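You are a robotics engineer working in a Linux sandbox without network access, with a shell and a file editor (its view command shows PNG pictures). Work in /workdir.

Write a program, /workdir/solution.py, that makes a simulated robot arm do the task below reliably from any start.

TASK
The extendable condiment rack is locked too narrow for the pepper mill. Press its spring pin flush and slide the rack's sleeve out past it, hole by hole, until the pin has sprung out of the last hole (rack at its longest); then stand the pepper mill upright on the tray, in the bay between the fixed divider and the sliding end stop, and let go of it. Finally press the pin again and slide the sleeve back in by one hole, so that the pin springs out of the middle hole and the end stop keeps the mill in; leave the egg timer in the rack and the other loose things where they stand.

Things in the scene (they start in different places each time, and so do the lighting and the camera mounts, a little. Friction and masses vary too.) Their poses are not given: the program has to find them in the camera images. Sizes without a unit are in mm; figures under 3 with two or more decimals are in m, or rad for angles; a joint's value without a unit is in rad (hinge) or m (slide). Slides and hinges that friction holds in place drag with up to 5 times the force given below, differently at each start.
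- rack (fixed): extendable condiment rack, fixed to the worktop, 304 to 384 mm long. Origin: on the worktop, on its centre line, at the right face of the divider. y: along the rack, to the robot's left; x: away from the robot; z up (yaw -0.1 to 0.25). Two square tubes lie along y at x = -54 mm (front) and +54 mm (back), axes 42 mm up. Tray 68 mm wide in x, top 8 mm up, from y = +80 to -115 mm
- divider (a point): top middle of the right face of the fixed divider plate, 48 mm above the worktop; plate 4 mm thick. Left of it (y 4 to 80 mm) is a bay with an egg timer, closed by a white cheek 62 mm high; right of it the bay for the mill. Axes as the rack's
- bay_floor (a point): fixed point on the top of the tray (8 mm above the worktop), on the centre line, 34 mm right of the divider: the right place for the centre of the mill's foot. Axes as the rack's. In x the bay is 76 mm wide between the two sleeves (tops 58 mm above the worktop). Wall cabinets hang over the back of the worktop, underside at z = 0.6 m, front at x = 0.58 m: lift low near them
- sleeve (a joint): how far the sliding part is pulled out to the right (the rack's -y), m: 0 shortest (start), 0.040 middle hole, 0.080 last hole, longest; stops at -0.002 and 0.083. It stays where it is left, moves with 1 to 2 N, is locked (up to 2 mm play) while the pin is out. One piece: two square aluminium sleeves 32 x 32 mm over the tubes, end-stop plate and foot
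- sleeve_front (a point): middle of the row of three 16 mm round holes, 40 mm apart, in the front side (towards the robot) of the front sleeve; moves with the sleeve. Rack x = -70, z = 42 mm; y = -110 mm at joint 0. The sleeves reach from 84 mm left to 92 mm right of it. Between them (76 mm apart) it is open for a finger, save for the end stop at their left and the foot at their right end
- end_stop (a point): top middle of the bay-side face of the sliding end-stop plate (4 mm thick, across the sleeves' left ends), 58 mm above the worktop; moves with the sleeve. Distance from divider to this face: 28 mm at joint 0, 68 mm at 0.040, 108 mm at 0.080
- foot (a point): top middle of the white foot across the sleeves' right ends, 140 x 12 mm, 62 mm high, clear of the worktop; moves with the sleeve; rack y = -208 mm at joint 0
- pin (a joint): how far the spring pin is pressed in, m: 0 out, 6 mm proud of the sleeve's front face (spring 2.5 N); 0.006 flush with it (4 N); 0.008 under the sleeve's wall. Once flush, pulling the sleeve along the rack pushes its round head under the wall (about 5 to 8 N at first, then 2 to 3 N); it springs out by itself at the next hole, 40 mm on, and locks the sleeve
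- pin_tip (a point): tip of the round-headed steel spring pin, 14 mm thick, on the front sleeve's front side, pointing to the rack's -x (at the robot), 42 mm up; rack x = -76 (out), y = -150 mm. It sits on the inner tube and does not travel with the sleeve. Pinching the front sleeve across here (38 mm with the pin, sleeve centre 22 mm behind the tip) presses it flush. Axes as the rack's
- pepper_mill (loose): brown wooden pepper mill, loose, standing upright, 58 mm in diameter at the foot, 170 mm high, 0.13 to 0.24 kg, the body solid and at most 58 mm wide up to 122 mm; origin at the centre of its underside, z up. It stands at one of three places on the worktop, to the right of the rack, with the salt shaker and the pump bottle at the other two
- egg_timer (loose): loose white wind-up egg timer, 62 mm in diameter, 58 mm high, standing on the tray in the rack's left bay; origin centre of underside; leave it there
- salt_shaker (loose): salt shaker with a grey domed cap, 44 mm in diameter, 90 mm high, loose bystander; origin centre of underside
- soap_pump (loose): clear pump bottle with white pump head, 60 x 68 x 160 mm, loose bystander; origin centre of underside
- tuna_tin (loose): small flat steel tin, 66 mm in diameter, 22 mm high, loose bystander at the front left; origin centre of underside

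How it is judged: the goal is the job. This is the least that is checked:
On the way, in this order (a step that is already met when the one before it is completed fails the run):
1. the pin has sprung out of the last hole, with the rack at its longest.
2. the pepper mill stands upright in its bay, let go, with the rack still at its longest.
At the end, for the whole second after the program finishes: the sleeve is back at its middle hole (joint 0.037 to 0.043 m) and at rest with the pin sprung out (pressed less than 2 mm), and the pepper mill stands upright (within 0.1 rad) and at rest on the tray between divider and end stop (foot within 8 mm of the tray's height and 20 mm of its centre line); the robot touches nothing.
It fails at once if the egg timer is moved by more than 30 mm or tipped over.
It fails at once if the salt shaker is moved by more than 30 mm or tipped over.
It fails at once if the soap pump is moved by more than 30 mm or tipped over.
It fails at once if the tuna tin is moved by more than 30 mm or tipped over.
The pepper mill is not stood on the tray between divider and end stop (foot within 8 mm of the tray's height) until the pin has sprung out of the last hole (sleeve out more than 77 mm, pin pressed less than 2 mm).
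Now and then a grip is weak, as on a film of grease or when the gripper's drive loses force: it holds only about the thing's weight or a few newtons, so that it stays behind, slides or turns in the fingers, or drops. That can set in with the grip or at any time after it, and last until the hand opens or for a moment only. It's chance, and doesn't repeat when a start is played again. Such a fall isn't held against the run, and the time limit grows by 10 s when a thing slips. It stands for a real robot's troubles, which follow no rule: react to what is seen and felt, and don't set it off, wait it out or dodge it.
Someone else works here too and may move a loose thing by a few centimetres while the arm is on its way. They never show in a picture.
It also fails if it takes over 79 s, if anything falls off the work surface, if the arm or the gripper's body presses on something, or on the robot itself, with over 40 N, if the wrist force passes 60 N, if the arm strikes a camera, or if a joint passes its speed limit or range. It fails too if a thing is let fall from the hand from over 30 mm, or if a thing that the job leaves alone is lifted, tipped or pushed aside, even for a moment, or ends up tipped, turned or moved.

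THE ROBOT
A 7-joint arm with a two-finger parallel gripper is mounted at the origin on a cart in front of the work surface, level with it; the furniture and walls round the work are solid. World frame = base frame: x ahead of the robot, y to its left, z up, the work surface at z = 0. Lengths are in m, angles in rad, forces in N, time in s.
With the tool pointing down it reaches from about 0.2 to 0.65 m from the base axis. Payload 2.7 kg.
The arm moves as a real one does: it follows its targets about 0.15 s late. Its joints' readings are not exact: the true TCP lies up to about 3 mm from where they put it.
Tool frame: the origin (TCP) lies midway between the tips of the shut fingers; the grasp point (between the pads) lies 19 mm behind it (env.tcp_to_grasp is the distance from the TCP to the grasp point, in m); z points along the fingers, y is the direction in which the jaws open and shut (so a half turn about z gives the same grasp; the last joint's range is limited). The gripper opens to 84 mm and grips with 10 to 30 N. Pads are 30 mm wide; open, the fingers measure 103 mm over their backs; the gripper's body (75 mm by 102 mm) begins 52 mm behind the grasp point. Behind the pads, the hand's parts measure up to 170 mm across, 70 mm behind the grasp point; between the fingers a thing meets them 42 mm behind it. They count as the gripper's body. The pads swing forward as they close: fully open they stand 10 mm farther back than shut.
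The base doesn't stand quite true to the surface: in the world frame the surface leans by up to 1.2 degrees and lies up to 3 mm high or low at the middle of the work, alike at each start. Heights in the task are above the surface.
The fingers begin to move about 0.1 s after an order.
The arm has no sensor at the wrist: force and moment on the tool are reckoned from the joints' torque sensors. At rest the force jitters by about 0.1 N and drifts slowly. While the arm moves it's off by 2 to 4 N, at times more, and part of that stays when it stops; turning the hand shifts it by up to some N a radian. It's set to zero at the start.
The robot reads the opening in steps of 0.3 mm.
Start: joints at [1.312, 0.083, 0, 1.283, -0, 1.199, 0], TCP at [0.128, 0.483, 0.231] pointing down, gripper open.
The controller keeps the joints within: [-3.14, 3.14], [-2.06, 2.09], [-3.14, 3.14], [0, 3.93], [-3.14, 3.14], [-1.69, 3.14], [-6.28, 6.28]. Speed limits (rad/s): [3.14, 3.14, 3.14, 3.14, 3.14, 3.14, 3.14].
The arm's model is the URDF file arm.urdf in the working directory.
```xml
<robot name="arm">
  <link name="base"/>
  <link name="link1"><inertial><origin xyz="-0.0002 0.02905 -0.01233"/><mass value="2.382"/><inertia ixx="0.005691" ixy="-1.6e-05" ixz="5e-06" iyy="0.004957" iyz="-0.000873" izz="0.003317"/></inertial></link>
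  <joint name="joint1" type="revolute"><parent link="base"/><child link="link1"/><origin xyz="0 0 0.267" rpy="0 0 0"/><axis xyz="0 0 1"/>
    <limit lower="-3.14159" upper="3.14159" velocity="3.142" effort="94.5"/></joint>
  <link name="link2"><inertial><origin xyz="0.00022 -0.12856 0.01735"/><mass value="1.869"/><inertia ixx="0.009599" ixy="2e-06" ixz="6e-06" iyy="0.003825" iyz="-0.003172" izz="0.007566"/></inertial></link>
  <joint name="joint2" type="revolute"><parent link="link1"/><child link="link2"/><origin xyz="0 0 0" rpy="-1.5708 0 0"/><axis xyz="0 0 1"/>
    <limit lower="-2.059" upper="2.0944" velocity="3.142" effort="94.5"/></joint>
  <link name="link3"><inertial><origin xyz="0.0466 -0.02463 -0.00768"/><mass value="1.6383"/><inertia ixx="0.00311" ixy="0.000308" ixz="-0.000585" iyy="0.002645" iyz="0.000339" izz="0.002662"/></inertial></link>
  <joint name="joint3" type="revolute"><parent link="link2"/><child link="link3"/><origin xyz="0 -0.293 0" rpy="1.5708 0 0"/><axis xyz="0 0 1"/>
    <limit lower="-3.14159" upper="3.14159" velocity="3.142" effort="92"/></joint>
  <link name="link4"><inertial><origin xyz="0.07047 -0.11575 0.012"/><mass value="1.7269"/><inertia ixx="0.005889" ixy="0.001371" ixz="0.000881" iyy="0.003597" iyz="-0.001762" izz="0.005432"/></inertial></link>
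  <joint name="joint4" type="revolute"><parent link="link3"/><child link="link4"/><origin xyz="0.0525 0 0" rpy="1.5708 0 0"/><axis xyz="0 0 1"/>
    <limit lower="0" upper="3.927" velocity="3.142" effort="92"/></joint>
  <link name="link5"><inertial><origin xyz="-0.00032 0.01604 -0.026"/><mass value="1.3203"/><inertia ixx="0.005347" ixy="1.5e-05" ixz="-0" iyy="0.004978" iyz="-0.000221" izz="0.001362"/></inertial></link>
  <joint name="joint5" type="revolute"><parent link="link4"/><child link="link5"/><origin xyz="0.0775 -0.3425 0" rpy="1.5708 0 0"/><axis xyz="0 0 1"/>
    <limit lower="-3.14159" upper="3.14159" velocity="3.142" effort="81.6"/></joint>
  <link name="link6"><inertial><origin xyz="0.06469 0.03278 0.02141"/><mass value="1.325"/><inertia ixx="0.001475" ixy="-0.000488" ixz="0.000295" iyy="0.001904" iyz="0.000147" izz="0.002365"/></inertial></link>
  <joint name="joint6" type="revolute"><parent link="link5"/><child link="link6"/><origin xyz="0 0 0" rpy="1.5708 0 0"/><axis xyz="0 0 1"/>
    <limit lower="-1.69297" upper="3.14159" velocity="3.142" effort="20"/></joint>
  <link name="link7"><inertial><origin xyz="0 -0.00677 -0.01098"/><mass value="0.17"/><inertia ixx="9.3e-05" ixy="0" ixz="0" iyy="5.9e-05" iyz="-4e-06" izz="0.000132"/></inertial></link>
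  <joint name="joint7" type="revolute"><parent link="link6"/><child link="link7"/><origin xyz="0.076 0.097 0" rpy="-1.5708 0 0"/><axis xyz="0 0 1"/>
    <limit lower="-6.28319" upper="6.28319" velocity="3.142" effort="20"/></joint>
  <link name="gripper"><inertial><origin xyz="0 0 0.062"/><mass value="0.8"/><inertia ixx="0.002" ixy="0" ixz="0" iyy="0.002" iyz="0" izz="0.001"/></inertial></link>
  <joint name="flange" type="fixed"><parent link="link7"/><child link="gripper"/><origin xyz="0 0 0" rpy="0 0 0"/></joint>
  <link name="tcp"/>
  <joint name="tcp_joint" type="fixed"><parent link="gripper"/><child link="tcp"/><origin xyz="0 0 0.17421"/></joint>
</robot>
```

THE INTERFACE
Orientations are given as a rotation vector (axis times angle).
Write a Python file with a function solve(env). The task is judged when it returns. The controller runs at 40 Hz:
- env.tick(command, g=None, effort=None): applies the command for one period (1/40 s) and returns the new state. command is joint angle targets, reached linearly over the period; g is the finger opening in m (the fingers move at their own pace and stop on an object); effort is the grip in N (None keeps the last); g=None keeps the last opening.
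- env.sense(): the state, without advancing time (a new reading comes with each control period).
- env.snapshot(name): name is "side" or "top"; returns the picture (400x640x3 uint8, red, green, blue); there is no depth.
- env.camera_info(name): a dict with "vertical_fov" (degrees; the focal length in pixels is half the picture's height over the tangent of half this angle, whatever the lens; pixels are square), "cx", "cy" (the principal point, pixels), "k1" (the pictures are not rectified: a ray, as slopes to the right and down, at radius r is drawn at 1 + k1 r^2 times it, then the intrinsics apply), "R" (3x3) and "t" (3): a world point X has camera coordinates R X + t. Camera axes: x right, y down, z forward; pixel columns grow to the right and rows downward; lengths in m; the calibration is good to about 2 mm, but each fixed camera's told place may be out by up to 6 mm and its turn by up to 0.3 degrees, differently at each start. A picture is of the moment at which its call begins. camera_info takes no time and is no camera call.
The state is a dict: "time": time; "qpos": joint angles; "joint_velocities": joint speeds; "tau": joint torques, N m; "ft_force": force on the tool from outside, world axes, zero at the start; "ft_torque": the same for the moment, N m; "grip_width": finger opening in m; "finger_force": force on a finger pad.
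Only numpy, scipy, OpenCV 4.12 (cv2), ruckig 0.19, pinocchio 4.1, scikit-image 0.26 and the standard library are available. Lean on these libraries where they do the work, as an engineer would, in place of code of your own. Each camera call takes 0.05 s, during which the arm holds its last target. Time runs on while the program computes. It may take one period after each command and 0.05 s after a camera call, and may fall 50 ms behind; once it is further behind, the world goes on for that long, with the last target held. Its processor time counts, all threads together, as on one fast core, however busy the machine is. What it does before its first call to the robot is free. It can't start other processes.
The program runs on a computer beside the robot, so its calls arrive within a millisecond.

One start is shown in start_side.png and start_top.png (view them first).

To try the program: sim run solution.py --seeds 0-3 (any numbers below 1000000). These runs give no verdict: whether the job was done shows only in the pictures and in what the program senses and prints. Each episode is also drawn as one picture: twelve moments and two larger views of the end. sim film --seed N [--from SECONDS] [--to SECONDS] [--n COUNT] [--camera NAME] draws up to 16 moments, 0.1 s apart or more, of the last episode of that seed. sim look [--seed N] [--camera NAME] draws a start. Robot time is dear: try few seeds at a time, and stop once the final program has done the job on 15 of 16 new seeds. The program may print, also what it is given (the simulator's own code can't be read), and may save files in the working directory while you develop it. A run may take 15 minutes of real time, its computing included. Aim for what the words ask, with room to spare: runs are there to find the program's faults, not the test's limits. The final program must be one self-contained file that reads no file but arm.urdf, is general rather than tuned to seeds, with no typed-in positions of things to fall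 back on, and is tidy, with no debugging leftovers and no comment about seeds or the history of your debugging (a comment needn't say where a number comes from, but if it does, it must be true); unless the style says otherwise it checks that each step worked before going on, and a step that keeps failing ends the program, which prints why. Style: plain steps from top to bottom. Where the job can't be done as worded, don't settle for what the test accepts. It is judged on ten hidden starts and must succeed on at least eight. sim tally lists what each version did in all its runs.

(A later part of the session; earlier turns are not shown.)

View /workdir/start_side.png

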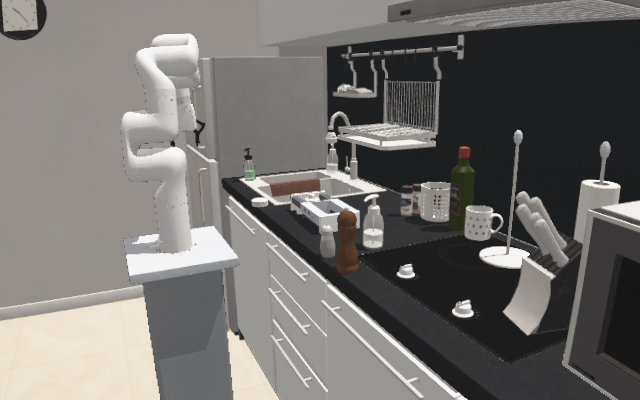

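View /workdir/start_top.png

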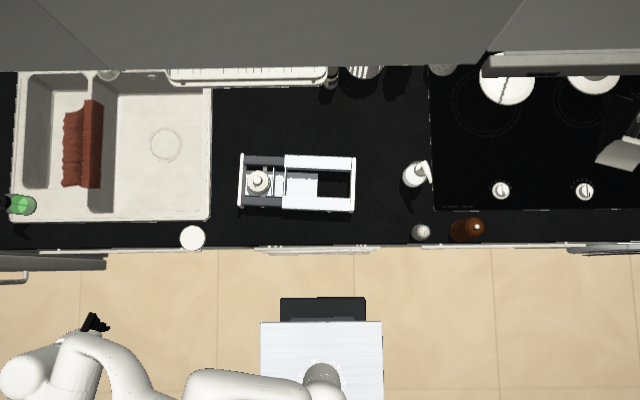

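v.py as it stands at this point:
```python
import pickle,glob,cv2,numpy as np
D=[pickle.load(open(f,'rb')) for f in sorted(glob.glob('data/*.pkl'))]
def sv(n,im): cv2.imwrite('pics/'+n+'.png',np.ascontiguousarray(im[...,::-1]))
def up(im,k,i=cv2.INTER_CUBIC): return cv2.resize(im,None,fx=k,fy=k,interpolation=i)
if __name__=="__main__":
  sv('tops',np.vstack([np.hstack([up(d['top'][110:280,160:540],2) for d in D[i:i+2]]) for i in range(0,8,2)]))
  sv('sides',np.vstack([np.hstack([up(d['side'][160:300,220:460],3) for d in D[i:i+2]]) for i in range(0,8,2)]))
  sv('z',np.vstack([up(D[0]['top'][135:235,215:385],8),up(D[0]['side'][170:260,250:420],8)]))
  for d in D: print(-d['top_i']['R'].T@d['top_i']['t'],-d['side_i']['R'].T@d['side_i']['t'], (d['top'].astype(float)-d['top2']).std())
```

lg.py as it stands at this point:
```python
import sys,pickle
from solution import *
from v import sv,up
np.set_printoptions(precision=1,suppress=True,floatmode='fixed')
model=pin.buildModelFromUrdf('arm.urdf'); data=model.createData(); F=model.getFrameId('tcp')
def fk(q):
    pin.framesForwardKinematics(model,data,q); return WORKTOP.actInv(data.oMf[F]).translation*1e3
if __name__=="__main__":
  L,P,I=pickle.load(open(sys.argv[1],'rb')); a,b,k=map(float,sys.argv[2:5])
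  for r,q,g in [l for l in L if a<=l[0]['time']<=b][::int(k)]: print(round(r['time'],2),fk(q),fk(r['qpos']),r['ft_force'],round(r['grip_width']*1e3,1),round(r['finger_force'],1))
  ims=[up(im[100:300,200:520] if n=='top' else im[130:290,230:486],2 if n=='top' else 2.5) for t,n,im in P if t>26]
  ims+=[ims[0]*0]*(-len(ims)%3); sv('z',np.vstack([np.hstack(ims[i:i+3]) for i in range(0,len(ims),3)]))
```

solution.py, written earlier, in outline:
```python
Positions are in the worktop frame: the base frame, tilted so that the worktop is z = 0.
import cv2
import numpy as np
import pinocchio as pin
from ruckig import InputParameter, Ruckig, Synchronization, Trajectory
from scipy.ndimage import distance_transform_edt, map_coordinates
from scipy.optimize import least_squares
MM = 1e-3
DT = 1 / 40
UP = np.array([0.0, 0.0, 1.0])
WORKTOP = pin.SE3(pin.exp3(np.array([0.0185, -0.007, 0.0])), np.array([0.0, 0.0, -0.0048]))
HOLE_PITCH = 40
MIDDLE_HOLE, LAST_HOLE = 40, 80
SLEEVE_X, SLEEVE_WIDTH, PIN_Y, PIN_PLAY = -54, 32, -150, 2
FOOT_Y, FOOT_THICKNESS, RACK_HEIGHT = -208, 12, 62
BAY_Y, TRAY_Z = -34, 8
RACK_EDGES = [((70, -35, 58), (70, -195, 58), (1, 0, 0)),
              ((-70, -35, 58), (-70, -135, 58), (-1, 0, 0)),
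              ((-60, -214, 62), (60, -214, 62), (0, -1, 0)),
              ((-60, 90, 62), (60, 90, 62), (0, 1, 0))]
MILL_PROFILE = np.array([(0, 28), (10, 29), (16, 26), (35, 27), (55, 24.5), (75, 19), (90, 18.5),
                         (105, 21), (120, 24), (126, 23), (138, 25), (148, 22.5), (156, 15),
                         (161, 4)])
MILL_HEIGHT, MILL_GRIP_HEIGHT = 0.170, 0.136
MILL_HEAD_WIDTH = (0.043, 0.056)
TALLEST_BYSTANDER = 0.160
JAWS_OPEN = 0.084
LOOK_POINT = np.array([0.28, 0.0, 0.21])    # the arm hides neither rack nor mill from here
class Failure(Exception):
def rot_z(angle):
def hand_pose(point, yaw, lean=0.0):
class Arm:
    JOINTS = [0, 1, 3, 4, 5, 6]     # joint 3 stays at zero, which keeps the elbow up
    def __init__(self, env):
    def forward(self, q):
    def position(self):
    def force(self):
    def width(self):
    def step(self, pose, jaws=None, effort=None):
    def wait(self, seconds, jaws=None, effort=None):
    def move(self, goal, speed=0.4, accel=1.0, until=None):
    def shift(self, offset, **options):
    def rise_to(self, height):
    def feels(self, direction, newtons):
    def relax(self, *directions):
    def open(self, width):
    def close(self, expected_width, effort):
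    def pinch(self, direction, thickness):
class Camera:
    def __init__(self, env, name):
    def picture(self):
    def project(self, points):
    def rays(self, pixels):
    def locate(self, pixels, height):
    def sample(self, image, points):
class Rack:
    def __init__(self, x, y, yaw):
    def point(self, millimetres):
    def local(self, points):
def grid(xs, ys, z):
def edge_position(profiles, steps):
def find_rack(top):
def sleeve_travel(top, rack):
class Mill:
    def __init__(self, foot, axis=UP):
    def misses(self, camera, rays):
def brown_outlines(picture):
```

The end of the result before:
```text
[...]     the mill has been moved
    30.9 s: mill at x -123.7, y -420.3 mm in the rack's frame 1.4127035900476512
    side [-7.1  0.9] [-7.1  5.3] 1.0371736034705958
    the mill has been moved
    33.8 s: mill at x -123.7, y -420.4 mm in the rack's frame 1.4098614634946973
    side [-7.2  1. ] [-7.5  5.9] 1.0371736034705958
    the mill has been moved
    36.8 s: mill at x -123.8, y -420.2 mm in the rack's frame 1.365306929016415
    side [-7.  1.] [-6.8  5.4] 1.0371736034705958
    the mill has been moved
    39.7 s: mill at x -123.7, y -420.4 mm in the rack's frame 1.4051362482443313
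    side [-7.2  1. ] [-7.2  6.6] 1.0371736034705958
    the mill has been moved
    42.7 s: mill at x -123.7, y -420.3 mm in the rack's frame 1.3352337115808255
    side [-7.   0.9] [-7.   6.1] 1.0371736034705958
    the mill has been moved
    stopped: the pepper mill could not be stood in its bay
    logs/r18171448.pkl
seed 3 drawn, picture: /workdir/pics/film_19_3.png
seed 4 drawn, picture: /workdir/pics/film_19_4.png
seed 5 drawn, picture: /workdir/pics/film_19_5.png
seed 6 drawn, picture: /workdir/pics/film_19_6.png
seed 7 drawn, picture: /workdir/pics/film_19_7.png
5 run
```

```bash
cd /workdir; python - <<'E'
import pickle
from solution import *
from v import sv,up
rows=[]
for f in ['18067749','18073022','18074600','18077080']:
    L,P,I=pickle.load(open('logs/r%s.pkl'%f,'rb'))
    rows.append(np.hstack([up(P[-2][2][110:290,200:520],2.5),up(P[-1][2][150:300,230:470],3)]))
sv('z',np.vstack(rows))
L,P,I=pickle.load(open('logs/r18171448.pkl','rb')); o=[]
for t,n,im in [p for p in P if p[1]=='side'][:2]:
    x=im.copy()
    for c in brown_outlines(im.astype(np.float32)): c=c.astype(int); x[c[:,1],c[:,0]]=(0,255,0)
    o+=[up(im[170:270,300:360],6),up(x[170:270,300:360],6,cv2.INTER_NEAREST)]
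sv('m',np.hstack(o))
E
python lg.py logs/r18074600.pkl 13 15.6 2 | cut -c1-110; python - <<'E'
import pickle
from solution import *
from v import sv,up
rows=[]
for f in ['18067749','18073022','18074600','18077080']:
    L,P,I=pickle.load(open('logs/r%s.pkl'%f,'rb'))
    rows.append(np.hstack([up(P[-2][2][110:290,200:520],2.5),up(P[-1][2][150:300,230:470],3)]))
sv('z',np.vstack(rows))
E
```

View /workdir/pics/z.png

View /workdir/pics/m.png

```text
13.0 [487.2 -27.3  27.4] [487.2 -20.1  27.5] [-1.5  6.8  2.3] 31.3 38.8
13.05 [487.2 -28.7  27.4] [487.2 -21.8  27.5] [-1.8  6.5  2.2] 31.3 38.8
13.1 [487.2 -29.7  27.4] [487.2 -23.7  27.5] [-1.9  5.8  1.9] 31.3 38.6
13.15 [487.2 -30.3  27.4] [487.2 -25.6  27.5] [-1.9  4.1  1.4] 31.3 38.1
13.2 [487.2 -30.4  27.4] [487.2 -27.0  27.5] [-1.1  4.6  1.4] 31.3 37.9
13.25 [487.2 -30.5  27.4] [487.2 -27.9  27.5] [-1.2  3.9  1.7] 31.3 37.8
13.3 [487.2 -30.5  27.4] [487.2 -28.5  27.5] [-1.0  3.9  1.6] 31.3 37.8
13.35 [487.2 -30.5  27.4] [487.2 -28.8  27.5] [-0.8  3.4  1.5] 31.3 37.8
13.4 [487.2 -30.5  27.4] [487.2 -29.0  27.5] [-1.0  2.8  1.3] 31.3 37.7
13.45 [487.2 -30.5  27.4] [487.2 -29.3  27.5] [-1.0  1.9  0.9] 31.3 37.6
13.5 [487.2 -30.9  27.4] [487.2 -29.5  27.5] [-1.0  1.5  0.8] 31.3 37.4
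13.55 [487.2 -31.5  27.4] [487.2 -29.8  27.5] [-1.1  1.7  0.6] 31.3 37.3
13.6 [487.2 -32.1  27.4] [487.2 -30.0  27.5] [-1.0  2.6  0.9] 31.3 37.3
13.65 [487.2 -32.7  27.4] [487.2 -30.3  27.5] [-1.0  3.3  1.1] 31.3 37.5
13.7 [487.2 -33.3  27.4] [487.2 -30.5  27.5] [-1.2  4.1  1.1] 31.3 37.8
13.75 [487.2 -33.9  27.4] [487.2 -30.9  27.5] [-1.1  3.9  1.3] 31.3 38.0
13.8 [487.2 -34.5  27.4] [487.2 -31.3  27.5] [-0.9  4.5  1.2] 31.3 38.1
13.85 [487.2 -35.1  27.4] [487.2 -31.9  27.5] [-0.9  4.2  1.3] 31.3 38.1
13.9 [487.2 -35.7  27.4] [487.2 -32.5  27.5] [-0.9  4.2  1.7] 31.3 38.1
13.95 [487.2 -36.3  27.4] [487.2 -33.0  27.5] [-1.2  7.1  2.5] 31.3 38.2
14.0 [487.2 -36.9  27.4] [487.2 -33.1  27.5] [-1.5  8.0  3.4] 31.3 38.8
14.05 [487.2 -37.5  27.4] [487.2 -33.2  27.5] [-1.6  9.3  3.5] 31.3 39.4
14.1 [487.2 -38.1  27.4] [487.2 -33.3  27.5] [-2.1 11.0  3.8] 31.3 39.9
14.15 [487.2 -38.5  27.4] [487.2 -33.4  27.5] [-2.2 12.2  4.1] 31.3 40.5
14.2 [487.2 -38.5  27.4] [487.2 -33.4  27.5] [-2.4 13.4  4.3] 31.3 41.0
14.25 [487.2 -38.5  27.4] [487.2 -33.4  27.5] [-2.4 13.8  4.5] 31.3 41.3
14.3 [487.2 -38.5  27.4] [487.2 -33.5  27.5] [-2.4 14.0  4.4] 31.3 41.5
14.35 [487.2 -33.5  27.4] [487.2 -33.5  27.5] [-2.5 14.2  4.3] 31.3 41.6
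14.4 [487.2 -33.3  27.4] [487.2 -33.2  27.6] [-2.2  7.2  3.5] 31.3 41.0
14.45 [487.2 -32.7  27.4] [487.2 -33.1  27.5] [-1.7  2.9  2.0] 31.3 39.2
14.5 [487.2 -32.1  27.4] [487.2 -33.0  27.5] [-1.2  0.4  1.5] 31.3 38.0
14.55 [487.2 -31.5  27.4] [487.2 -32.9  27.5] [-1.1 -1.2  1.2] 31.3 37.2
14.6 [487.2 -30.9  27.4] [487.2 -32.8  27.5] [-0.9 -2.3  0.5] 31.3 36.5
14.65 [487.2 -30.3  27.4] [487.2 -32.7  27.5] [-0.5 -3.7  0.3] 31.3 35.9
14.7 [487.2 -29.7  27.4] [487.2 -32.6  27.5] [-0.6 -5.4 -0.0] 31.3 35.4
14.75 [487.2 -29.1  27.4] [487.2 -32.5  27.5] [-0.6 -6.3  0.0] 31.3 35.0
14.8 [487.2 -28.5  27.4] [487.2 -32.2  27.5] [-0.6 -6.6  0.2] 31.3 34.8
14.85 [487.2 -27.9  27.4] [487.2 -31.8  27.5] [-0.8 -6.3  0.7] 31.3 34.6
14.9 [487.2 -31.8  27.4] [487.2 -31.3  27.5] [-0.7 -6.0  0.9] 31.3 34.7
14.95 [487.2 -31.8  27.4] [487.2 -31.4  27.5] [-1.0 -1.5  1.7] 31.3 35.3
15.0 [487.2 -31.8  27.4] [487.1 -31.3  27.4] [-1.2 -1.4  0.8] 33.9 0.0
15.05 [487.2 -31.8  27.4] [487.1 -31.5  27.3] [-0.9 -1.4  1.2] 41.0 0.0
15.1 [487.2 -31.8  27.4] [487.2 -31.6  27.4] [-1.0 -1.2  0.8] 48.5 0.0
15.15 [487.2 -31.8  27.4] [487.2 -31.7  27.4] [-1.0 -1.3  0.9] 56.1 0.0
15.2 [487.2 -31.8  27.4] [487.2 -31.8  27.4] [-1.2 -1.1  0.7] 59.9 0.0
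15.25 [487.2 -31.8  27.4] [487.2 -31.8  27.4] [-1.4 -1.2  0.8] 59.9 0.0
15.3 [487.2 -31.2  27.4] [487.2 -31.8  27.4] [-1.3 -1.2  0.8] 59.9 0.0
15.35 [487.2 -29.2  27.4] [487.2 -31.6  27.4] [-1.1 -1.3  0.6] 59.9 0.0
15.4 [487.2 -24.8  27.3] [487.2 -31.3  27.4] [-1.0 -1.7  0.5] 59.9 0.0
15.45 [487.2 -18.5  27.3] [487.2 -30.0  27.4] [-0.9 -2.1  0.3] 59.9 0.0
15.5 [487.2 -11.3  27.2] [487.2 -27.2  27.4] [-0.9 -3.0  0.5] 59.9 0.0
15.55 [487.2  -4.1  27.1] [487.2 -22.8  27.3] [-0.2 -2.6  0.2] 59.9 0.0
15.6 [487.2   2.1  27.1] [487.3 -16.9  27.3] [-0.1 -1.7 -0.3] 59.9 0.0
```

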